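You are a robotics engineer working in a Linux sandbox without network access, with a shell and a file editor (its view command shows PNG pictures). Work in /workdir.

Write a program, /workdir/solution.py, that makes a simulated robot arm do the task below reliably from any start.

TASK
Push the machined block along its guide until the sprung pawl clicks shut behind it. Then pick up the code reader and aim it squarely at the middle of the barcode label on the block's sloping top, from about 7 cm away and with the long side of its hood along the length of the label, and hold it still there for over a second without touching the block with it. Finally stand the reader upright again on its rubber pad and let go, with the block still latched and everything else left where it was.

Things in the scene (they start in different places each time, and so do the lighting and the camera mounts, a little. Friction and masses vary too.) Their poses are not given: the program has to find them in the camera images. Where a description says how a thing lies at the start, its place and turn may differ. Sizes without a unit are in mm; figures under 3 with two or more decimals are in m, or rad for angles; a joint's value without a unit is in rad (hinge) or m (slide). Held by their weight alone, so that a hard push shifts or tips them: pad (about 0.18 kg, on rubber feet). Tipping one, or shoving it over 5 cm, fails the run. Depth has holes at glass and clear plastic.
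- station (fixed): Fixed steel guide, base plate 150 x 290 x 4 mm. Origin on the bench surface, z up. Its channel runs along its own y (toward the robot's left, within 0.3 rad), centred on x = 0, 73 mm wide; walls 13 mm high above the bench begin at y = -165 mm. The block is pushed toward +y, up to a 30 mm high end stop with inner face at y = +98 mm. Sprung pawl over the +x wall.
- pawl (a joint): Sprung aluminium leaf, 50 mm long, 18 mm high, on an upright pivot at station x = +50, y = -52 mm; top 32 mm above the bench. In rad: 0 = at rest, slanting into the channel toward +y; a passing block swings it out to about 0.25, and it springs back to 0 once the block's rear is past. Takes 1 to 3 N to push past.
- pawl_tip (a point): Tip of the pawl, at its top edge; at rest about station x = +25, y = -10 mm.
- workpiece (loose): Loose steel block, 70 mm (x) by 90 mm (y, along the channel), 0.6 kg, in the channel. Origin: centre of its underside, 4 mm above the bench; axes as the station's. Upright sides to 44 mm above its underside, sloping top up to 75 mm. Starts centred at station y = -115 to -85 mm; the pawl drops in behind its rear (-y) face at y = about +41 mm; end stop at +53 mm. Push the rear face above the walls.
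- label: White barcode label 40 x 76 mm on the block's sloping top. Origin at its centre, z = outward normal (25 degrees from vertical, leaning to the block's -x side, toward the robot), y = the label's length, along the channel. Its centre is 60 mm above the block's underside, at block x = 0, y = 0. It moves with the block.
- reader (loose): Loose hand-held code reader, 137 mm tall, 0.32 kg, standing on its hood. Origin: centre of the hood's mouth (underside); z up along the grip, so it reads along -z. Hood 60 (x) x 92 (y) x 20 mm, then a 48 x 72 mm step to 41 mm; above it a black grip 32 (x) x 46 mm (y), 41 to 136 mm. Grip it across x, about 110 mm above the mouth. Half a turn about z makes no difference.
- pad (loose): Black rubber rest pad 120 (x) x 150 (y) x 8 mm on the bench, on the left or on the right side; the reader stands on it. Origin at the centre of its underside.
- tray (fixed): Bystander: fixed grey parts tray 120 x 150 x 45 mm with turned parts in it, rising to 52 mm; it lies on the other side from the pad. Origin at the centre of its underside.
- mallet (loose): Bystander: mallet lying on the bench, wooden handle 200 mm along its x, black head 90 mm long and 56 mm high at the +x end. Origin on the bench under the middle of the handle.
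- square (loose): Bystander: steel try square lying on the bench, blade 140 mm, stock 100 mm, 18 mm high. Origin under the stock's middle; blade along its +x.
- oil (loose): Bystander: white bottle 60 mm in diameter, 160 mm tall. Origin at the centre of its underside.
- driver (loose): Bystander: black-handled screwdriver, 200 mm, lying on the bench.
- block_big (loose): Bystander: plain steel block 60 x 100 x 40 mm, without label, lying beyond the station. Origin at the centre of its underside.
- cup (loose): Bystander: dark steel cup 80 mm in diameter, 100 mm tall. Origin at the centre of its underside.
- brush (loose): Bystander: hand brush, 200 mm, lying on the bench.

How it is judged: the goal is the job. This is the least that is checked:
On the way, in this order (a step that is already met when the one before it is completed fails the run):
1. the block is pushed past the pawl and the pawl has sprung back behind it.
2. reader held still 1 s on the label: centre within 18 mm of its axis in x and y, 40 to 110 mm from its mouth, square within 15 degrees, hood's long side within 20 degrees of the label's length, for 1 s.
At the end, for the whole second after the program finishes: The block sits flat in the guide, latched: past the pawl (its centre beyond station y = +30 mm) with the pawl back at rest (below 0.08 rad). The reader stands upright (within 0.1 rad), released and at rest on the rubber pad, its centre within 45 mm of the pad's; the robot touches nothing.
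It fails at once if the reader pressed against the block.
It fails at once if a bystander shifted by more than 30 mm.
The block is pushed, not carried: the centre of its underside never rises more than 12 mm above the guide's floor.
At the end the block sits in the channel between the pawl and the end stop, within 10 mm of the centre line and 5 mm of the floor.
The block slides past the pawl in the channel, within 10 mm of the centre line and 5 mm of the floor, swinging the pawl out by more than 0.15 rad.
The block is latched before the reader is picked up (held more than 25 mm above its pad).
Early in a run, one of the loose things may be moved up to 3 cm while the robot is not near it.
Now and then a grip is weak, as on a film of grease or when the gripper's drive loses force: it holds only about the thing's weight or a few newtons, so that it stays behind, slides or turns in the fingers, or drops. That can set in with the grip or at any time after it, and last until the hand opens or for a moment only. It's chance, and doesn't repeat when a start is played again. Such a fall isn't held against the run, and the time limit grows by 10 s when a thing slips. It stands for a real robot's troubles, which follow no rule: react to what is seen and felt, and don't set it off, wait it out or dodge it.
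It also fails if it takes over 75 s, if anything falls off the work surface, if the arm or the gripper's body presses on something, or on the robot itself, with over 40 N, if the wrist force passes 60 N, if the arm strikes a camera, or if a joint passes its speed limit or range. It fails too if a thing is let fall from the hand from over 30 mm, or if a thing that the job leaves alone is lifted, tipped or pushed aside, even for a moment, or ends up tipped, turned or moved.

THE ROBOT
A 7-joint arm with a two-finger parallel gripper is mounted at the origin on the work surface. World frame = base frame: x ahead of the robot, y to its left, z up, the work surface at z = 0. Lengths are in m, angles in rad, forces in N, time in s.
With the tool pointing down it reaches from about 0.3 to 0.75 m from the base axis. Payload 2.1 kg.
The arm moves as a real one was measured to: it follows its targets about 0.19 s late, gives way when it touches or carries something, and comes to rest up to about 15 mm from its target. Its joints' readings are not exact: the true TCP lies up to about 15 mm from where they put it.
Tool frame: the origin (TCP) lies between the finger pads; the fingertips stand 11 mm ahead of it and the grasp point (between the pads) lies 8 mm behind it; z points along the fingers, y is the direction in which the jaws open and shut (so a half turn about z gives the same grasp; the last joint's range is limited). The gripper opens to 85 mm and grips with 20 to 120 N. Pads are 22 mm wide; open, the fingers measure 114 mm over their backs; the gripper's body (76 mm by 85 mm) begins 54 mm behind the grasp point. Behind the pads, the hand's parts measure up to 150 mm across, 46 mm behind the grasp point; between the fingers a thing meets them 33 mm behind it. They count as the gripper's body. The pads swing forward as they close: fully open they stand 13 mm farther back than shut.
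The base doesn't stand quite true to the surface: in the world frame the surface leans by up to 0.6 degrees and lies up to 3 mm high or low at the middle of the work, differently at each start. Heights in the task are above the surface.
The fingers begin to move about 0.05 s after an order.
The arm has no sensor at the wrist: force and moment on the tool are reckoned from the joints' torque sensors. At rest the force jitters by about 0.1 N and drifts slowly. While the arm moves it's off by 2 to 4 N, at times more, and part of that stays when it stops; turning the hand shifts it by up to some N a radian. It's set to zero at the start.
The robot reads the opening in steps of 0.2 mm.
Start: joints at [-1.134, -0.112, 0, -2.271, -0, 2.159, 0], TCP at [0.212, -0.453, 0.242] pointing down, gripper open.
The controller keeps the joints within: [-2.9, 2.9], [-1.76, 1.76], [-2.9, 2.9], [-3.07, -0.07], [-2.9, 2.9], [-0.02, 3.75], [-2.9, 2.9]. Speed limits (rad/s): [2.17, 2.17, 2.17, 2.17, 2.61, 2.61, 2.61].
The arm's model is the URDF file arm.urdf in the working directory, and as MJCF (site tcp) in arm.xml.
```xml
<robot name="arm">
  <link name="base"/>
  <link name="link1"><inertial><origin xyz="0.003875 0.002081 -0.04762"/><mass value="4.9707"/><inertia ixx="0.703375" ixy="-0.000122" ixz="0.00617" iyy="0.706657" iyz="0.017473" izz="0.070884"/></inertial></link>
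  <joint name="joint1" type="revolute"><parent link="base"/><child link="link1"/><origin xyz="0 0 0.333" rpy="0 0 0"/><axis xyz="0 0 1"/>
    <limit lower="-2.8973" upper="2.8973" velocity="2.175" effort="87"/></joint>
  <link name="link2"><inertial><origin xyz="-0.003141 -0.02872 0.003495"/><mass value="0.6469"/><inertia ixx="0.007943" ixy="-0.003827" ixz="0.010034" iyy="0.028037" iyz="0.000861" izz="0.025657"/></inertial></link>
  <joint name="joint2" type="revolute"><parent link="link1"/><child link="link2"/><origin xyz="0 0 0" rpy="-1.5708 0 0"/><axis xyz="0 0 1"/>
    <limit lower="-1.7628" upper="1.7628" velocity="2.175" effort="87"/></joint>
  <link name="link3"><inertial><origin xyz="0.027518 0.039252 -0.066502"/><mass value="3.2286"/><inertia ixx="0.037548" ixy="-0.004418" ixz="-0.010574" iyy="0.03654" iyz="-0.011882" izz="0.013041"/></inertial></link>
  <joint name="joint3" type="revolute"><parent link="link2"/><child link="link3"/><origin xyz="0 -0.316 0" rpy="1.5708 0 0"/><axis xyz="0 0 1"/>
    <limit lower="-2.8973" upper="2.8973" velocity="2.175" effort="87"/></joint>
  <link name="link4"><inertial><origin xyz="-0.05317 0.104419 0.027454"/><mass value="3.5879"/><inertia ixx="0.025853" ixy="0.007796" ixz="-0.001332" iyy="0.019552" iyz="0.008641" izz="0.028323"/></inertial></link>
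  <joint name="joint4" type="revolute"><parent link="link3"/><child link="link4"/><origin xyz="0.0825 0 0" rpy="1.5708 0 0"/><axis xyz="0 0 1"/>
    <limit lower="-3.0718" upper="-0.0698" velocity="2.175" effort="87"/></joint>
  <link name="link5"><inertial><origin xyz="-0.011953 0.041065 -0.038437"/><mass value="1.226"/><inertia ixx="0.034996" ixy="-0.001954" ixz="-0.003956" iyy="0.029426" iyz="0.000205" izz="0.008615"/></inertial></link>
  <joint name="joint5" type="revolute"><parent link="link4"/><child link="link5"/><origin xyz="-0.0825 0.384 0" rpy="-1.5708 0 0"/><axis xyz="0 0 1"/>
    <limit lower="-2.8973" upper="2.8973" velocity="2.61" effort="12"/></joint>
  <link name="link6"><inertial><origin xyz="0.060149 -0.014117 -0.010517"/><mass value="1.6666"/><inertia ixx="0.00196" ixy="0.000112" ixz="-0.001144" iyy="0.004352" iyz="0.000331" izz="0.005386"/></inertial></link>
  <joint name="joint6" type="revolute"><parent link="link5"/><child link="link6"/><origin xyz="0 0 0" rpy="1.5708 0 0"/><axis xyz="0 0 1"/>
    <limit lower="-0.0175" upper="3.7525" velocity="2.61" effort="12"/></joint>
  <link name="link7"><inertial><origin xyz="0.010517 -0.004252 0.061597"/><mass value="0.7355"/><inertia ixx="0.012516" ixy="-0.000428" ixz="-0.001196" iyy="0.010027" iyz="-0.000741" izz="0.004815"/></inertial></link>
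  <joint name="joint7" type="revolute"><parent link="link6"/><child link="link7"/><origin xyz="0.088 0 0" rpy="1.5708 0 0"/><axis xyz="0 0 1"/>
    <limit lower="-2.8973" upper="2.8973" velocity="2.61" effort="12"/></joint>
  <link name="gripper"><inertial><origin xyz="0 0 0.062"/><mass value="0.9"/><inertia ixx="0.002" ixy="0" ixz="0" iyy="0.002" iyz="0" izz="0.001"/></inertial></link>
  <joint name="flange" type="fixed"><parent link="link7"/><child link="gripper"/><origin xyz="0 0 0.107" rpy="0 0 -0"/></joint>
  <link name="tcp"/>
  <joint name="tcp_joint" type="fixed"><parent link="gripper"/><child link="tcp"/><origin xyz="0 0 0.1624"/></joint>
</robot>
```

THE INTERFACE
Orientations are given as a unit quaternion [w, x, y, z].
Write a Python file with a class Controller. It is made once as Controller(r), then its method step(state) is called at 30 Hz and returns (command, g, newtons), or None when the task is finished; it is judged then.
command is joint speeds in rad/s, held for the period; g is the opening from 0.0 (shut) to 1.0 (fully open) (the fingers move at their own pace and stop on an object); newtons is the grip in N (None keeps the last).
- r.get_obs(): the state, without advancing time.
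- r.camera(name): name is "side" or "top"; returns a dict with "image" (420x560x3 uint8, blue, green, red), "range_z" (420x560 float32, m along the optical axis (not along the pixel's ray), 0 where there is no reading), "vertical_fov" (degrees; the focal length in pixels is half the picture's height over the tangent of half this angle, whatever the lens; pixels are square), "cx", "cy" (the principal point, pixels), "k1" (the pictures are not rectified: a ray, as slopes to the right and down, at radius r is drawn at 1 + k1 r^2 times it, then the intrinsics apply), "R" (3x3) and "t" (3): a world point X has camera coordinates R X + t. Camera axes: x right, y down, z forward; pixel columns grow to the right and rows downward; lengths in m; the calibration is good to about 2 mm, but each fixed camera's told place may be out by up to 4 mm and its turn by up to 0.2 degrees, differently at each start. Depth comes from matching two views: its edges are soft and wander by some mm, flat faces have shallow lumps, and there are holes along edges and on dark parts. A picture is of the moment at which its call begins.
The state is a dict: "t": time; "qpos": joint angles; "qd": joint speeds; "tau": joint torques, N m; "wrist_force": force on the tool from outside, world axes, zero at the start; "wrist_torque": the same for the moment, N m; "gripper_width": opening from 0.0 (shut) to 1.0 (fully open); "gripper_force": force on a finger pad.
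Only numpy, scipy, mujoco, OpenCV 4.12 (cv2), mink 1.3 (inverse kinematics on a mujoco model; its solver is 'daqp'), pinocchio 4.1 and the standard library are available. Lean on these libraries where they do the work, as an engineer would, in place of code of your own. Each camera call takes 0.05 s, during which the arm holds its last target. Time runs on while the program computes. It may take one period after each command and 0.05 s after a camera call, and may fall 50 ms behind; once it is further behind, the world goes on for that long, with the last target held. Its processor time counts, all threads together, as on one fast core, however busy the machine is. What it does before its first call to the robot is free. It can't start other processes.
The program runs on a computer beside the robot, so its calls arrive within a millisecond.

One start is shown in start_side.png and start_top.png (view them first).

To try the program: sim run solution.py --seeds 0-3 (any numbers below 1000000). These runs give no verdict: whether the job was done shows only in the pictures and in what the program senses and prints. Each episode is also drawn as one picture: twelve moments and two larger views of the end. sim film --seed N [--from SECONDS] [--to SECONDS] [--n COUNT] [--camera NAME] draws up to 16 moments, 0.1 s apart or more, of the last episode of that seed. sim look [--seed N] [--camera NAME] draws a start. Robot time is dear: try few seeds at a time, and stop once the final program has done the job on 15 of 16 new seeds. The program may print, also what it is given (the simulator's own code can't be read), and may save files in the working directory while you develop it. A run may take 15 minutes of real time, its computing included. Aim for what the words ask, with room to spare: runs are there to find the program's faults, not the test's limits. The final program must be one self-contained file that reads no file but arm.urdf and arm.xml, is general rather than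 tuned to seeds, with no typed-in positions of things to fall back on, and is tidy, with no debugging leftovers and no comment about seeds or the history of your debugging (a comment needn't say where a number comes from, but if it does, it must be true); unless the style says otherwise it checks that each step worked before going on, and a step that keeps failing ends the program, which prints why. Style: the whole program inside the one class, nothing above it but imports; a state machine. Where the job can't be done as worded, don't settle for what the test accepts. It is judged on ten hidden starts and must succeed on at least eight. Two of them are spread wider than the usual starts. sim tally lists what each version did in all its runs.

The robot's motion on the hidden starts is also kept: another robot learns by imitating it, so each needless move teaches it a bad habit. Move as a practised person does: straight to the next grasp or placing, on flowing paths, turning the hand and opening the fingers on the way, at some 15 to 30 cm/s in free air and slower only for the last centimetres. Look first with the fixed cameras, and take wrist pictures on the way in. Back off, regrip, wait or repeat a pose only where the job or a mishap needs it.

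View /workdir/start_side.png

View /workdir/start_top.png

```bash
cd /workdir; ls -la; cat arm.xml; sim --help; sim run --help; nproc; python -V
```

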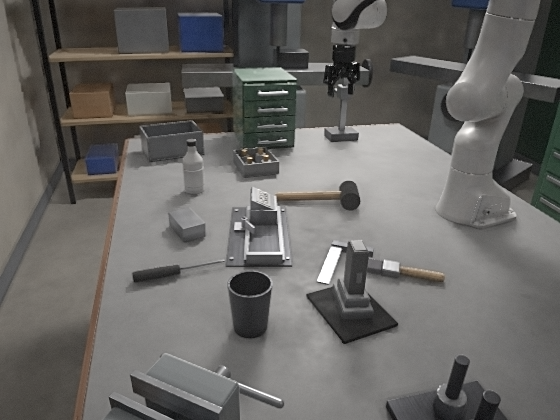

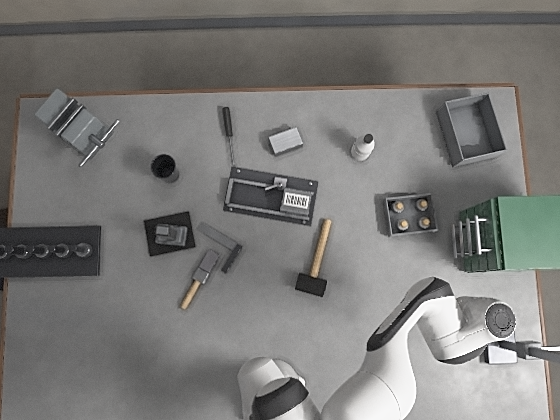

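```text
total 644
drwxr-xr-x  3 agent agent   4096 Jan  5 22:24 .
drwxr-xr-x 23 root  root    4096 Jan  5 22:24 ..
-rw-r--r--  1 agent agent   3563 Jan  1  1970 arm.urdf
-rw-r--r--  1 agent agent   2533 Jan  1  1970 arm.xml
drwxr-xr-x  2 agent agent   4096 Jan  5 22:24 pics
-rw-r--r--  1 agent agent 310214 Jan  1  1970 start_side.png
-rw-r--r--  1 agent agent 326149 Jan  1  1970 start_top.png
<mujoco model="arm">
  <compiler angle="radian" eulerseq="XYZ"/>
  <worldbody>
    <body name="link1" pos="0 0 0.333" euler="0 0 0">
      <joint name="joint1" axis="0 0 1" range="-2.8973 2.8973" armature="0.186"/>
      <inertial pos="0.003875 0.002081 -0.04762" mass="4.9707" fullinertia="0.703375 0.706657 0.070884 -0.000122 0.00617 0.017473"/>
      <body name="link2" pos="0 0 0" euler="-1.5708 0 0">
        <joint name="joint2" axis="0 0 1" range="-1.7628 1.7628" armature="0.12"/>
        <inertial pos="-0.003141 -0.02872 0.003495" mass="0.6469" fullinertia="0.007943 0.028037 0.025657 -0.003827 0.010034 0.000861"/>
        <body name="link3" pos="0 -0.316 0" euler="1.5708 0 0">
          <joint name="joint3" axis="0 0 1" range="-2.8973 2.8973" armature="0.113"/>
          <inertial pos="0.027518 0.039252 -0.066502" mass="3.2286" fullinertia="0.037548 0.03654 0.013041 -0.004418 -0.010574 -0.011882"/>
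          <body name="link4" pos="0.0825 0 0" euler="1.5708 0 0">
            <joint name="joint4" axis="0 0 1" range="-3.0718 -0.0698" armature="0.0824"/>
            <inertial pos="-0.05317 0.104419 0.027454" mass="3.5879" fullinertia="0.025853 0.019552 0.028323 0.007796 -0.001332 0.008641"/>
            <body name="link5" pos="-0.0825 0.384 0" euler="-1.5708 0 0">
              <joint name="joint5" axis="0 0 1" range="-2.8973 2.8973" armature="0.0737"/>
              <inertial pos="-0.011953 0.041065 -0.038437" mass="1.226" fullinertia="0.034996 0.029426 0.008615 -0.001954 -0.003956 0.000205"/>
              <body name="link6" pos="0 0 0" euler="1.5708 0 0">
                <joint name="joint6" axis="0 0 1" range="-0.0175 3.7525" armature="0.0347"/>
                <inertial pos="0.060149 -0.014117 -0.010517" mass="1.6666" fullinertia="0.00196 0.004352 0.005386 0.000112 -0.001144 0.000331"/>
                <body name="link7" pos="0.088 0 0" euler="1.5708 0 0">
                  <joint name="joint7" axis="0 0 1" range="-2.8973 2.8973" armature="0.0344"/>
                  <inertial pos="0.010517 -0.004252 0.061597" mass="0.7355" fullinertia="0.012516 0.010027 0.004815 -0.000428 -0.001196 -0.000741"/>
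                  <body name="gripper" pos="0 0 0.107" euler="0 0 -0">
                    <inertial pos="0 0 0.062" mass="0.9" diaginertia="0.002 0.002 0.001"/>
                    <site name="tcp" pos="0 0 0.1624"/>
                  </body>
                </body>
              </body>
            </body>
          </body>
        </body>
      </body>
    </body>
  </worldbody>
</mujoco>usage: sim [-h] {run,look,film,tally} ...

positional arguments:
  {run,look,film,tally}

options:
  -h, --help            show this help message and exit
usage: sim run [-h] [--seeds SEEDS] [--film] program

positional arguments:
  program

options:
  -h, --help     show this help message and exit
  --seeds SEEDS
  --film
4
Python 3.13.15
```

```bash
cd /workdir; mkdir -p data; sim look --help; sim film --help; cat > grab.py <<'E'
import numpy as np, pickle, os, time
class Controller:
    def __init__(s,r):
        s.r=r
    def step(s,st):
        d={'st':st,'f':[{n:s.r.camera(n) for n in('top','side')} for _ in range(2)]}
        fn='data/g_%d.pkl'%time.time_ns()
        pickle.dump(d,open(fn,'wb')); print(fn)
        for n in('top','side'):
            c=d['f'][0][n]; print(n,{k:v for k,v in c.items() if k not in('image','range_z')}, -np.array(c['R']).T@c['t'])
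        print(st)
        return None
E
time sim run grab.py --seeds 0-1; ls data pics; sim tally
```

```text
usage: sim look [-h] [--seed SEED] [--camera CAMERA]

options:
  -h, --help       show this help message and exit
  --seed SEED
  --camera CAMERA
usage: sim film [-h] [--seed SEED] [--from START] [--to STOP] [--n N]
                [--camera CAMERA]

options:
  -h, --help       show this help message and exit
  --seed SEED
  --from START
  --to STOP
  --n N
  --camera CAMERA
seed 0: ran (1.5 s)
  peaks (forces smoothed over 0.04 s; joint_speed as a share of its limit): {'wrist_N': 0.08, 'joint_speed': 0.0}
  printed:
    data/g_1799188042132583346.pkl
    top {'vertical_fov': 46.88864636276291, 'cx': 275.6346116982127, 'cy': 206.04405611021005, 'k1': -0.041260817884143174, 'R': array([[-0.00589711, -0.99997272, -0.00444808],
           [-0.9886014 ,  0.00649914, -0.15041619],
           [ 0.15044099,  0.00351036, -0.98861276]]), 't': array([-0.03702709,  0.5344716 ,  1.48260211])} [ 0.30511689 -0.04570415  1.54594784]
    side {'vertical_fov': 50.176775356739704, 'cx': 279.8482700198884, 'cy': 204.43247900269492, 'k1': -0.05984084288663669, 'R': array([[-0.97108475,  0.23797517,  0.01903209],
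           [ 0.08230719,  0.40856214, -0.90901183],
           [-0.22409804, -0.88116105, -0.41633554]]), 't': array([0.52596784, 0.03593667, 1.2587773 ])} [0.78989102 0.96933587 0.54673031]
    {'t': 0.0, 'qpos': array([-1.13400127e+00, -1.09787317e-01,  2.57794109e-06, -2.27049899e+00,
           -5.58835712e-08,  2.15912487e+00,  2.65759358e-06]), 'qd': array([-0.00127128,  0.00011717, -0.00090953,  0.00061485,  0.00102037,
            0.00237837,  0.00015497]), 'tau': array([ -0.06287559, -26.38949958,  -0.16619305,  22.5441703 ,
             0.58043612,   2.47469561,   0.04215407]), 'wrist_force': array([0., 0., 0.]), 'wrist_torque': array([-0.00214796, -0.00138938, -0.00323088]), 'gripper_force': 0.0, 'gripper_width': 0.9989929742388759}
seed 1: ran (1.5 s)
  peaks (forces smoothed over 0.04 s; joint_speed as a share of its limit): {'wrist_N': 0.06, 'joint_speed': 0.0}
  printed:
    data/g_1799188041349159568.pkl
    top {'vertical_fov': 46.88864636276291, 'cx': 275.6346116982127, 'cy': 206.04405611021005, 'k1': -0.041260817884143174, 'R': array([[-2.00473732e-02, -9.99794821e-01, -2.90165821e-03],
           [-9.88678239e-01,  2.02559694e-02, -1.48677620e-01],
           [ 1.48705890e-01, -1.11789404e-04, -9.88881462e-01]]), 't': array([-0.01579822,  0.5329851 ,  1.50523939])} [ 0.30279609 -0.02642284  1.56770044]
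    side {'vertical_fov': 50.176775356739704, 'cx': 279.8482700198884, 'cy': 204.43247900269492, 'k1': -0.05984084288663669, 'R': array([[-0.96586163,  0.25871843, -0.01326957],
           [ 0.11988267,  0.40097054, -0.90821296],
           [-0.22965072, -0.87879884, -0.41829792]]), 't': array([0.51866082, 0.00832707, 1.27984797])} [0.79387432 0.98720289 0.5498029 ]
    {'t': 0.0, 'qpos': array([-1.13399986e+00, -1.09788435e-01,  2.92111308e-07, -2.27049936e+00,
            4.64023613e-07,  2.15912849e+00, -7.54775730e-07]), 'qd': array([-0.00118506,  0.00040548,  0.00086027,  0.00151593,  0.00099622,
            0.00132154,  0.00024877]), 'tau': array([  0.20320909, -26.43689416,   0.12376512,  22.5298292 ,
             0.58560363,   2.47088373,   0.04127204]), 'wrist_force': array([0., 0., 0.]), 'wrist_torque': array([ 0.00318826, -0.0072946 ,  0.00215818]), 'gripper_force': 0.0, 'gripper_width': 0.9989929742388759}
2 run
data:
g_1799188041349159568.pkl
g_1799188042132583346.pkl

pics:
version 1, grab.py: 2 runs, on seeds 0-1; peak wrist force 0 N, highest fall 0 mm, largest shift of a thing to be left alone 0 mm
The program as it stands hasn't run.

real	0m7.186s
user	0m0.042s
sys	0m0.005s
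```

```bash
cd /workdir; mv data/g_1799188042132583346.pkl data/s0.pkl; mv data/g_1799188041349159568.pkl data/s1.pkl
sed -i '/for n in(.top.,.side.):$/,/print(st)/d' grab.py; cat grab.py; sim run grab.py --seeds 2-11 > o.txt; awk '/^seed/{s=$2+0} /data\/g_/{print "mv",$1,"data/s" s ".pkl"}' o.txt | sh; ls data
cat > v.py <<'E'
import pickle,numpy as np,cv2
D=[pickle.load(open(f'data/s{i}.pkl','rb')) for i in range(12)]
for n in('top','side'):
    im=[d['f'][0][n]['image'] for d in D]
    cv2.imwrite(f'pics/all_{n}.png',np.vstack([np.hstack(im[i*3:i*3+3]) for i in range(4)]))
E
python v.py
```

View /workdir/pics/all_top.png

View /workdir/pics/all_side.png

```text
import numpy as np, pickle, os, time
class Controller:
    def __init__(s,r):
        s.r=r
    def step(s,st):
        d={'st':st,'f':[{n:s.r.camera(n) for n in('top','side')} for _ in range(2)]}
        fn='data/g_%d.pkl'%time.time_ns()
        pickle.dump(d,open(fn,'wb')); print(fn)
        return None
s0.pkl
s1.pkl
s10.pkl
s11.pkl
s2.pkl
s3.pkl
s4.pkl
s5.pkl
s6.pkl
s7.pkl
s8.pkl
s9.pkl
```

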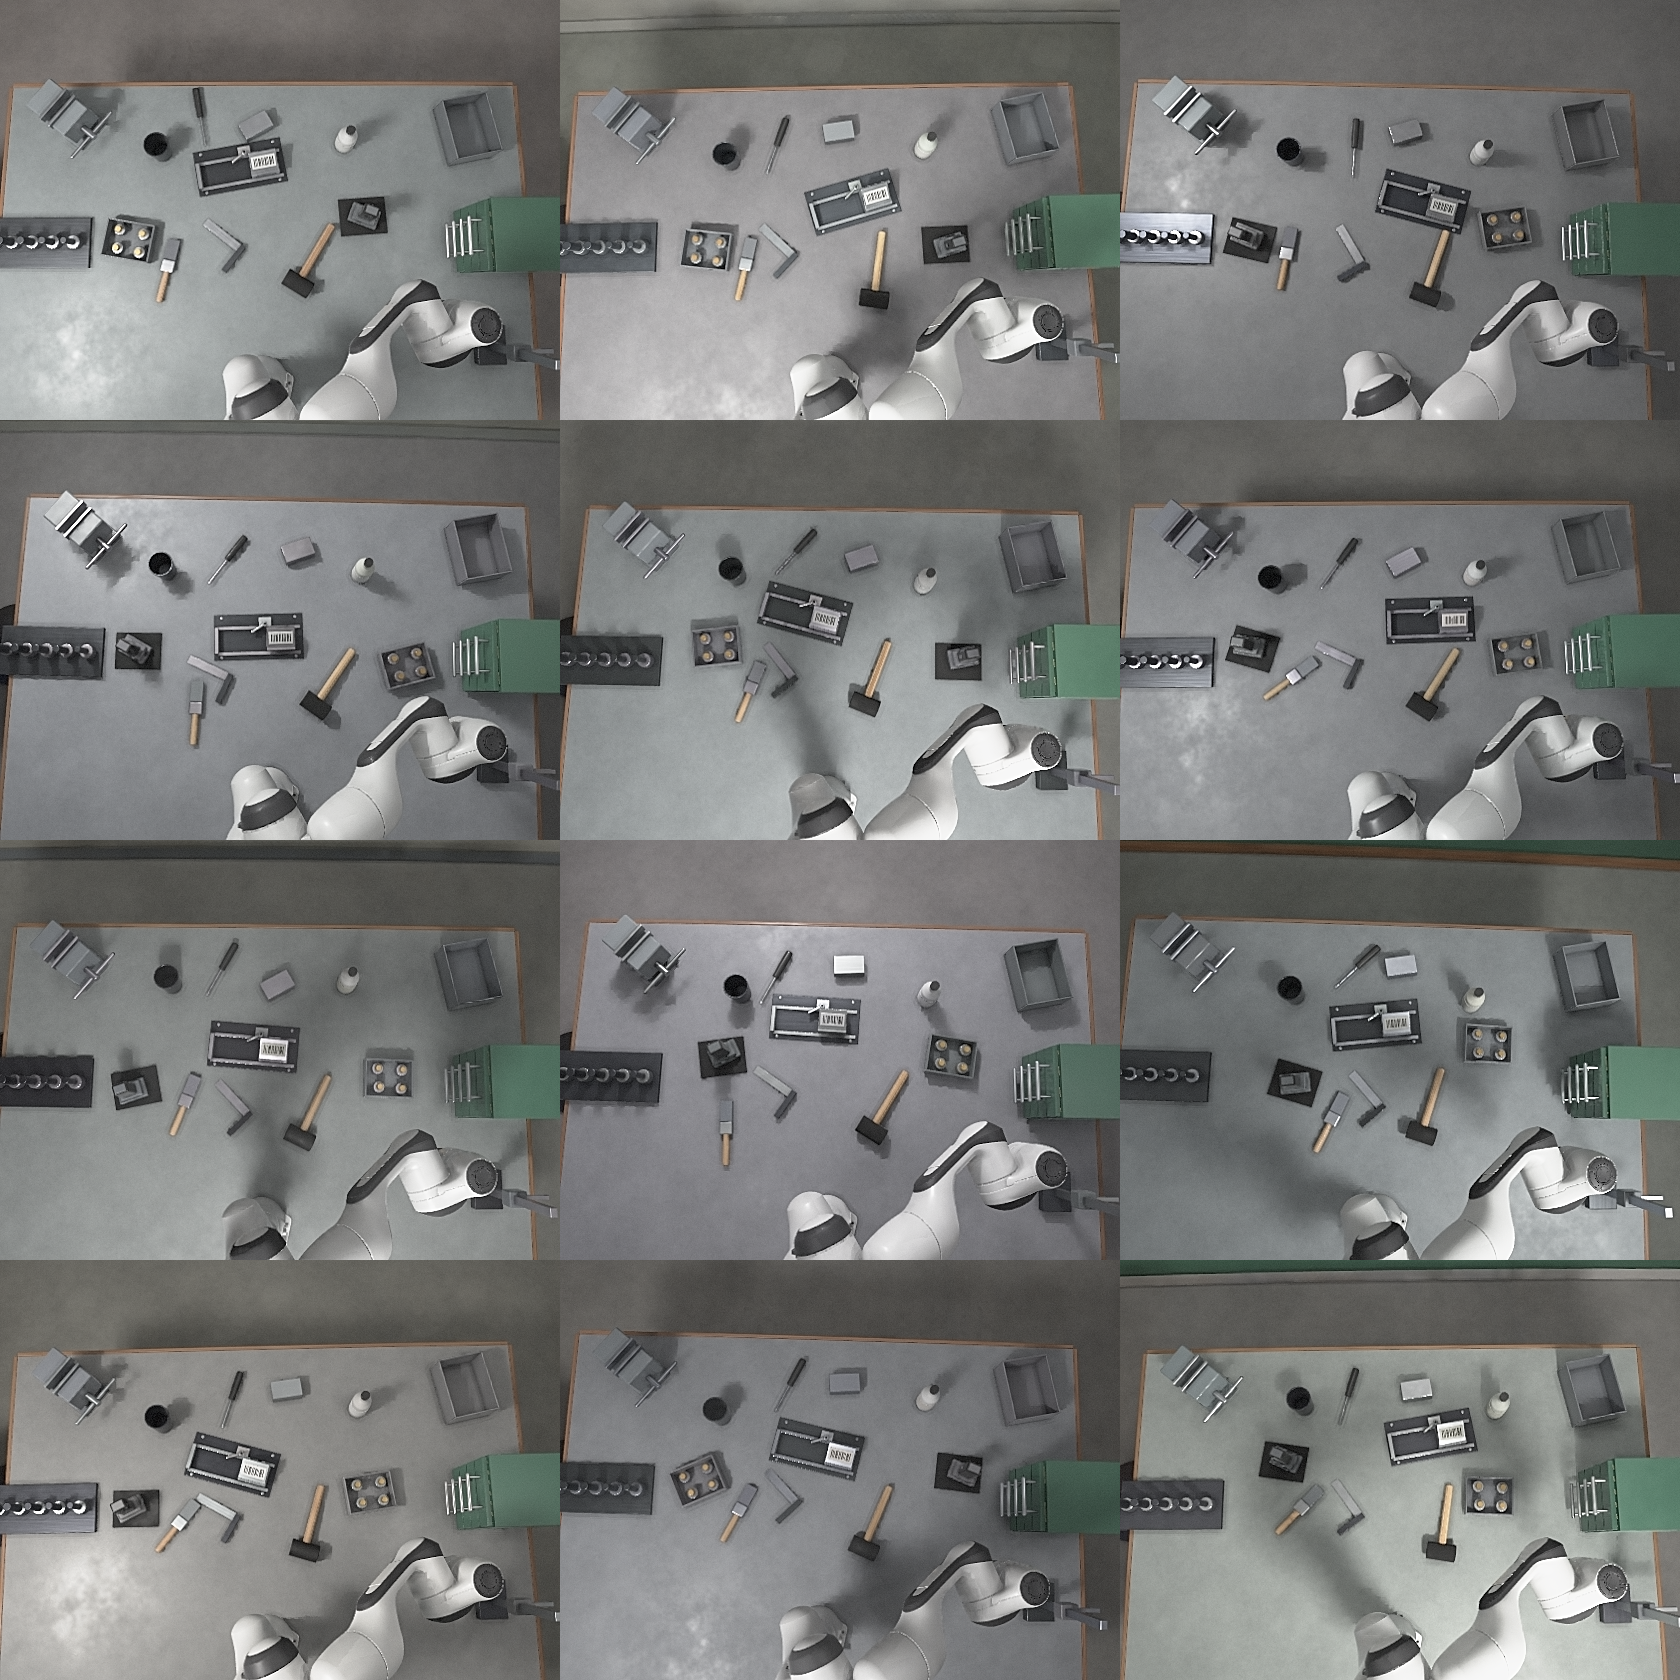

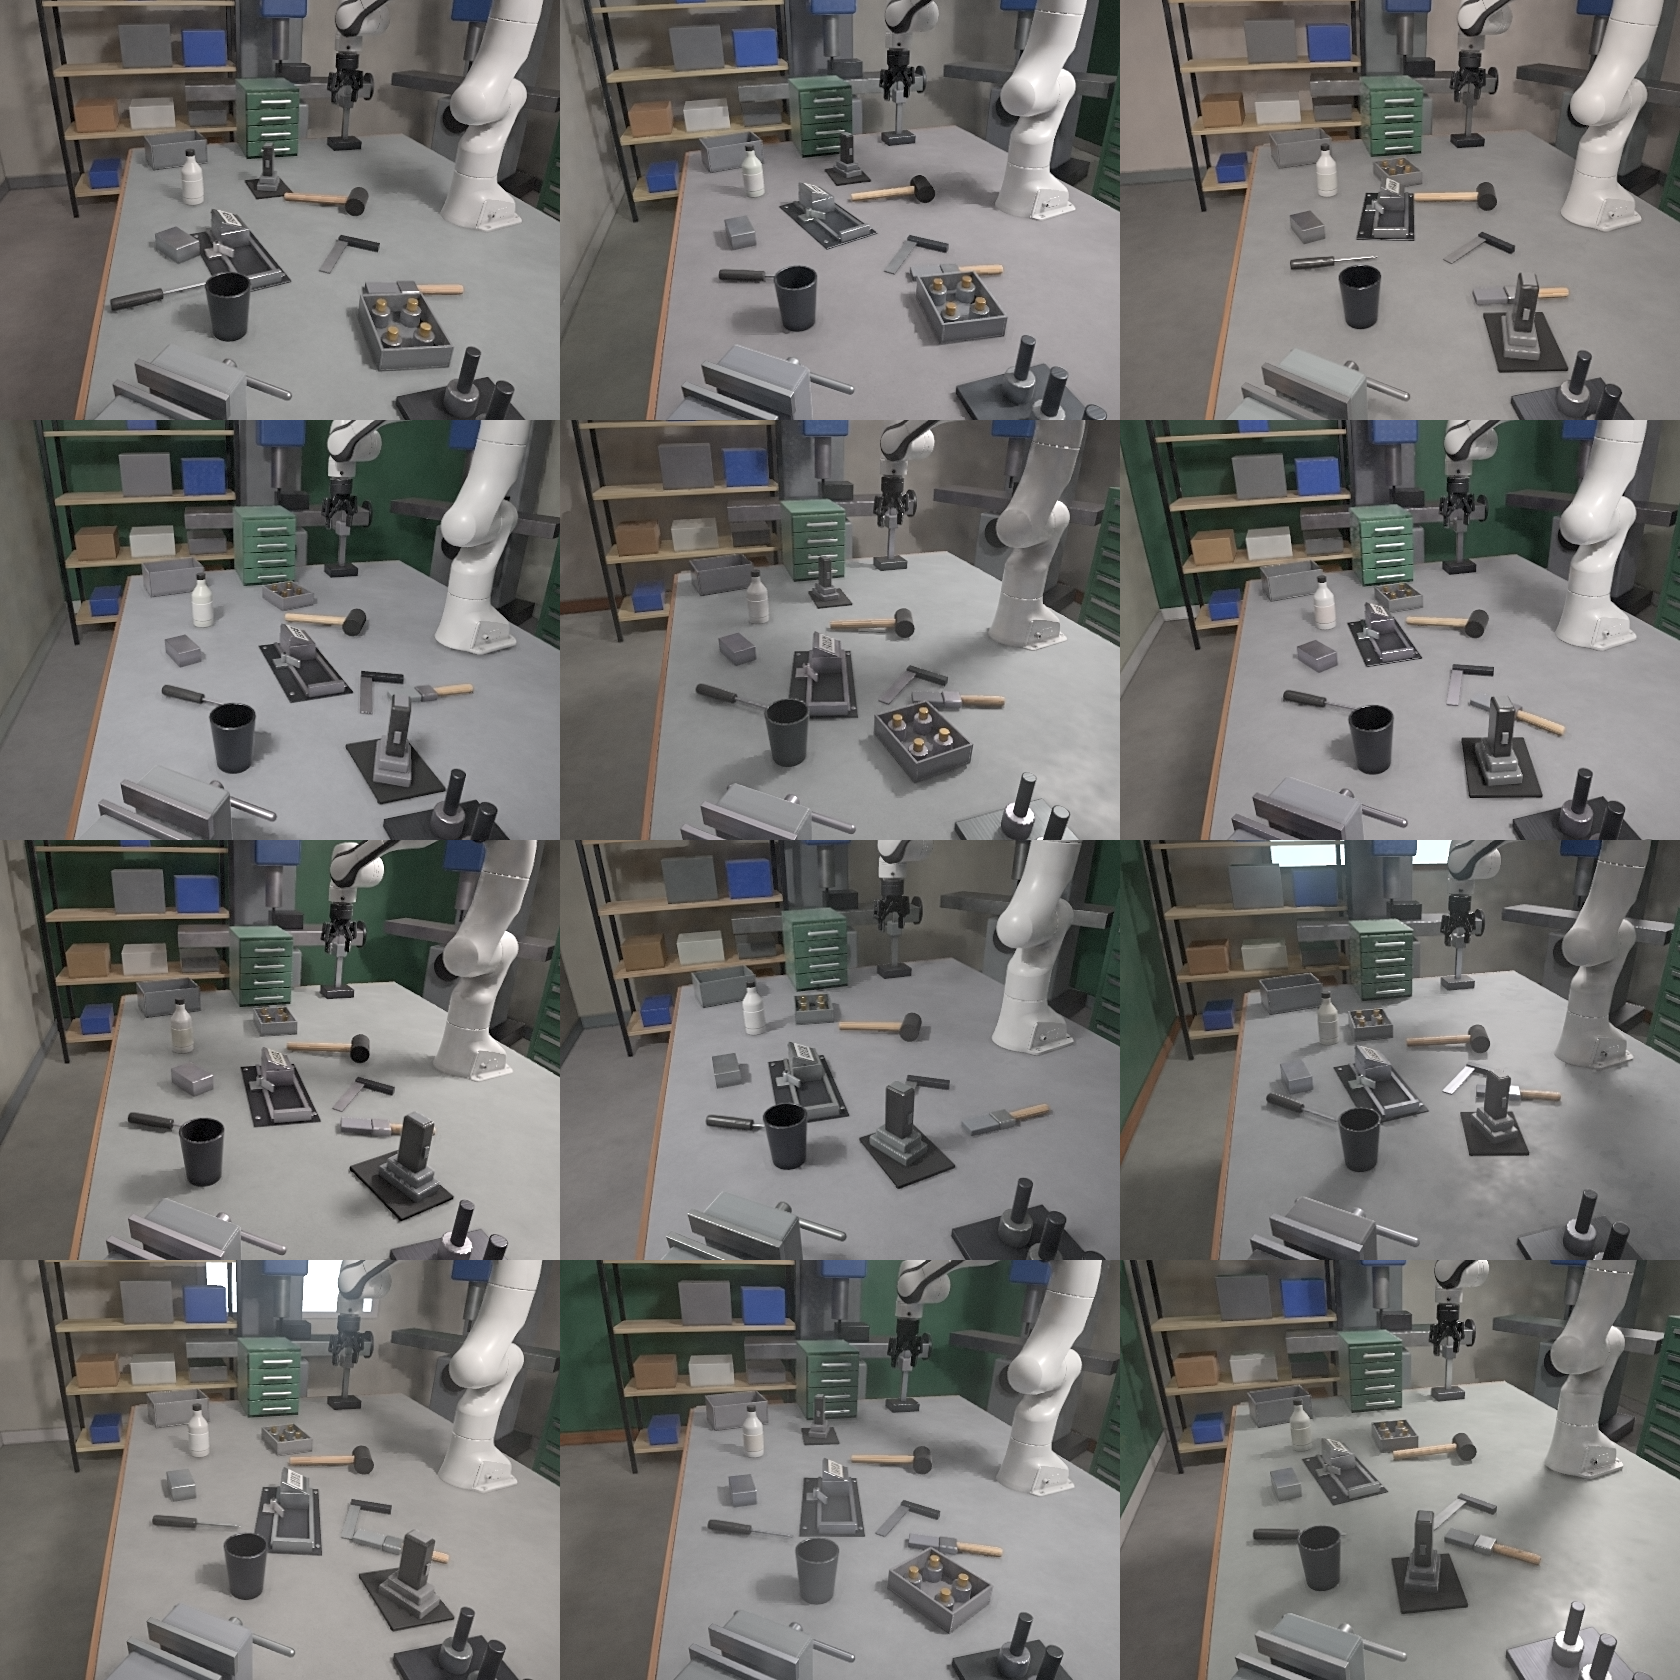

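```bash
cd /workdir; cat > u.py <<'E'
import pickle,numpy as np,cv2
def load(i): return pickle.load(open(f'data/s{i}.pkl','rb'))
def cloud(c):
    f=210/np.tan(np.radians(c['vertical_fov'])/2)
    v,u=np.mgrid[:420,:560]
    d=np.stack([(u-c['cx'])/f,(v-c['cy'])/f],-1); s=d.copy()
    for _ in range(5): s=d/(1+c['k1']*(s**2).sum(-1,keepdims=True))
    z=c['range_z']
    P=np.concatenate([s,np.ones((420,560,1))],-1)*z[...,None]
    return (P-c['t'])@c['R'], z>0
def proj(c,X):
    f=210/np.tan(np.radians(c['vertical_fov'])/2)
    p=X@c['R'].T+c['t']; s=p[...,:2]/p[...,2:]
    s=s*(1+c['k1']*(s**2).sum(-1,keepdims=True))
    return s*f+[c['cx'],c['cy']]
def hm(c,lo=-.01,hi=.14):
    P,ok=cloud(c)
    h=cv2.applyColorMap(np.uint8(np.clip((P[...,2]-lo)/(hi-lo),0,1)*255),cv2.COLORMAP_TURBO); h[~ok]=0
    return h
E
cat > v.py <<'E'
from u import *
rows=[]
for i in (0,3):
    d=load(i)
    for n,(y,x) in (('top',(120,100)),('side',(135 if i==0 else 190,150))):
        c=d['f'][0][n]; H=150 if n=='top' else 180
        rows.append(cv2.resize(np.hstack([a[y:y+H,x:x+300] for a in(c['image'],hm(c))]),None,fx=3,fy=3,interpolation=cv2.INTER_NEAREST))
cv2.imwrite('pics/a.png',np.vstack(rows))
for i in range(12):
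    d=load(i)
    for n in('top','side'):
        P,ok=cloud(d['f'][0][n]);P2,ok2=cloud(d['f'][1][n])
        m=ok&ok2&(abs(P[...,2])<.02)&(P[...,0]>.2)&(P[...,0]<.85)&(abs(P[...,1])<.5)
        p=P[m];A=np.c_[p[:,0]-.5,p[:,1],np.ones(len(p))];k=np.ones(len(p),bool)
        for _ in range(6):
            w=np.linalg.lstsq(A[k],p[k,2])[0];r=p[:,2]-A@w;k=abs(r)<2.5*r[k].std()
        print(i,n,np.round(w*1000,1),'sd',round(r[k].std()*1000,2),'frame diff',round(np.std((P-P2)[m][k,2])*1000,2))
E
python v.py
```

View /workdir/pics/a.png

```text
0 top [-1.7  6.9  6.3] sd 4.29 frame diff 5.23
0 side [-2.7  7.2  0.6] sd 2.04 frame diff 2.02
1 top [-9.7  3.1 -3.6] sd 4.51 frame diff 5.42
1 side [-10.3  -0.8  -2.2] sd 2.01 frame diff 2.03
2 top [ 3.4  6.4 -0.6] sd 4.56 frame diff 5.47
2 side [ 5.7  8.6 -3.3] sd 2.06 frame diff 2.12
3 top [ 7.7  0.7 -1.1] sd 4.51 frame diff 5.42
3 side [10.1 -1.1 -0.3] sd 1.84 frame diff 1.91
4 top [-8.9 -1.  -0. ] sd 4.47 frame diff 5.47
4 side [-7.5  0.1 -1.5] sd 1.97 frame diff 2.06
5 top [-1.4  7.9  5.4] sd 4.35 frame diff 5.35
5 side [-0.  10.2 -1.6] sd 1.89 frame diff 2.02
6 top [-7.  -1.7  3.2] sd 4.36 frame diff 5.41
6 side [-4.4  1.2  1.8] sd 1.97 frame diff 1.96
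7 top [6.6 7.7 1.8] sd 4.4 frame diff 5.29
7 side [5.4 8.  1.1] sd 1.82 frame diff 2.01
8 top [-3.7 -0.4  2.9] sd 4.28 frame diff 5.36
8 side [-5.3 -2.8  2.4] sd 1.87 frame diff 2.09
9 top [-6.7 -2.4 -5.3] sd 4.46 frame diff 5.47
9 side [-9.4 -0.5 -7.3] sd 2.01 frame diff 2.2
10 top [-7.8  4.4 -0.9] sd 4.57 frame diff 5.51
10 side [-9.6  6.7  1.2] sd 2.07 frame diff 2.08
11 top [ 2.8 -4.3 -3.9] sd 4.49 frame diff 5.52
11 side [ 2.9 -1.7  2.3] sd 1.91 frame diff 2.03
```

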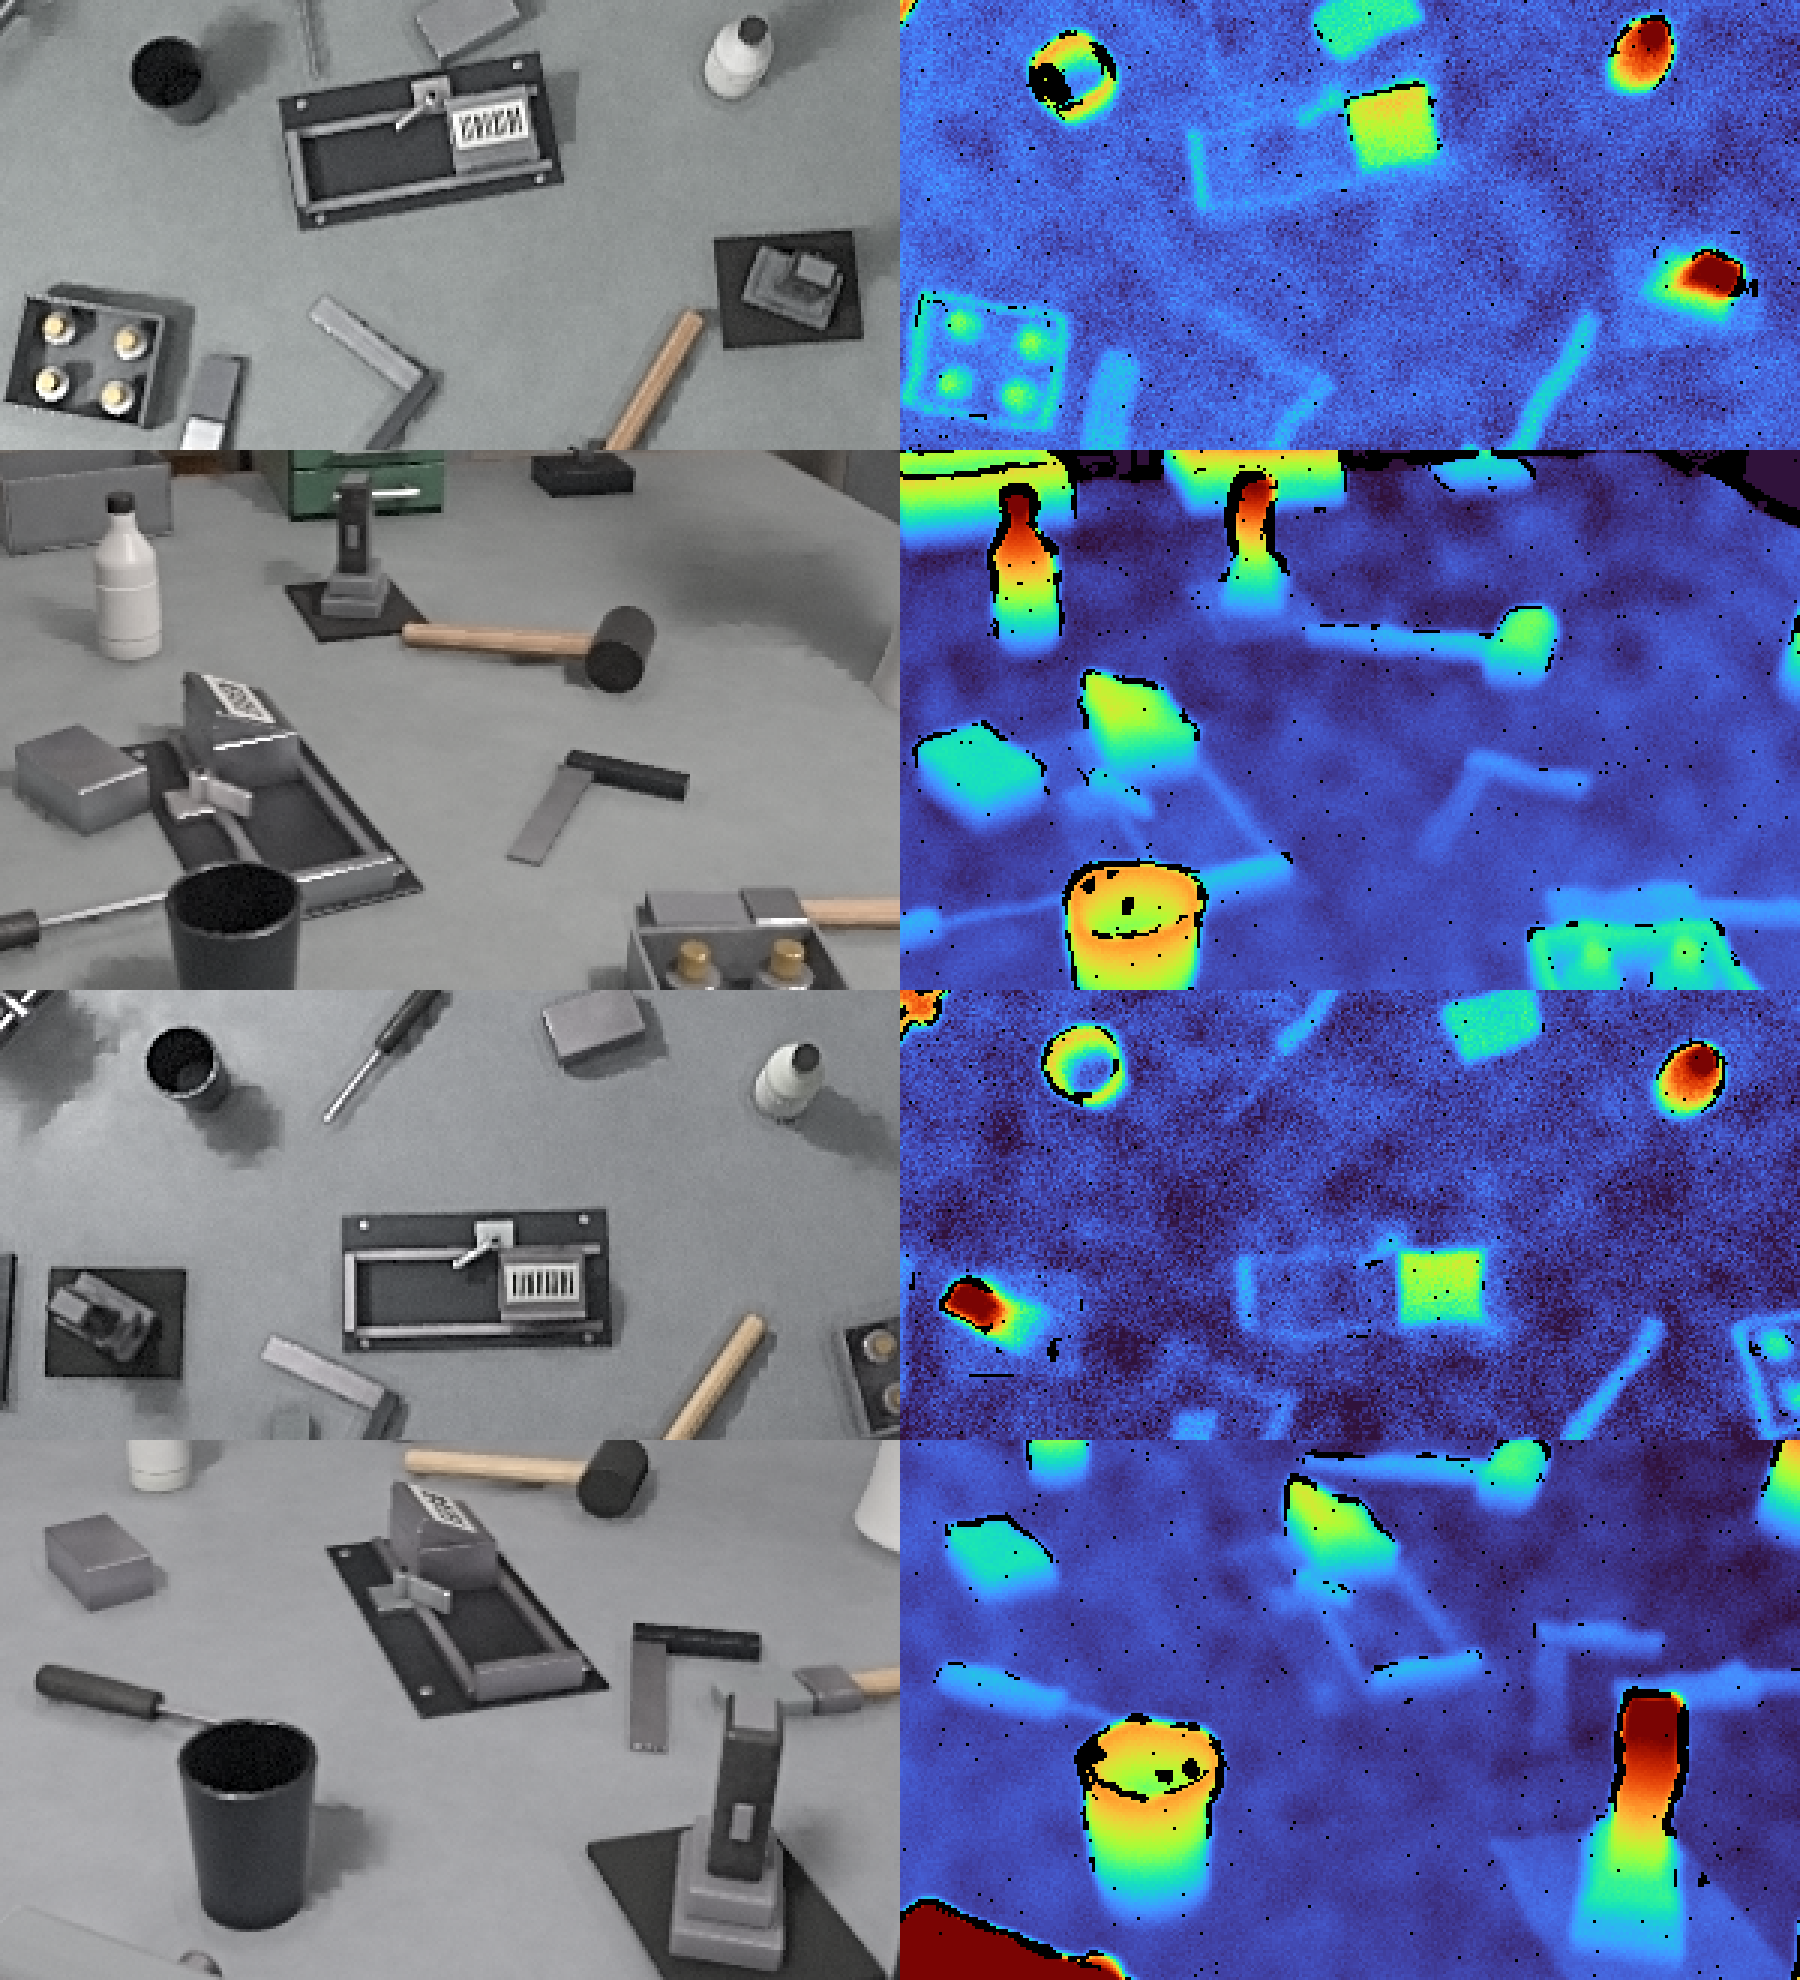

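```bash
cd /workdir; cat > v.py <<'E'
from u import *
def crop(i,n,x,y,w,h,s):
    d=load(i); im=np.uint8(np.mean([f[n]['image'] for f in d['f']],0))
    return cv2.resize(im[y:y+h,x:x+w],None,fx=s,fy=s,interpolation=cv2.INTER_CUBIC)
g=lambda a:np.uint8(255*(a/255)**.65)
r1=np.hstack([crop(3,'top',205,175,110,80,8),g(crop(3,'side',295,45,110,80,8))])
r2=np.hstack([g(crop(6,'side',350,265,110,120,8)),g(crop(7,'side',290,230,110,120,8))])
cv2.imwrite('pics/a.png',np.vstack([r1,r2]))
E
python v.py
```

View /workdir/pics/a.png

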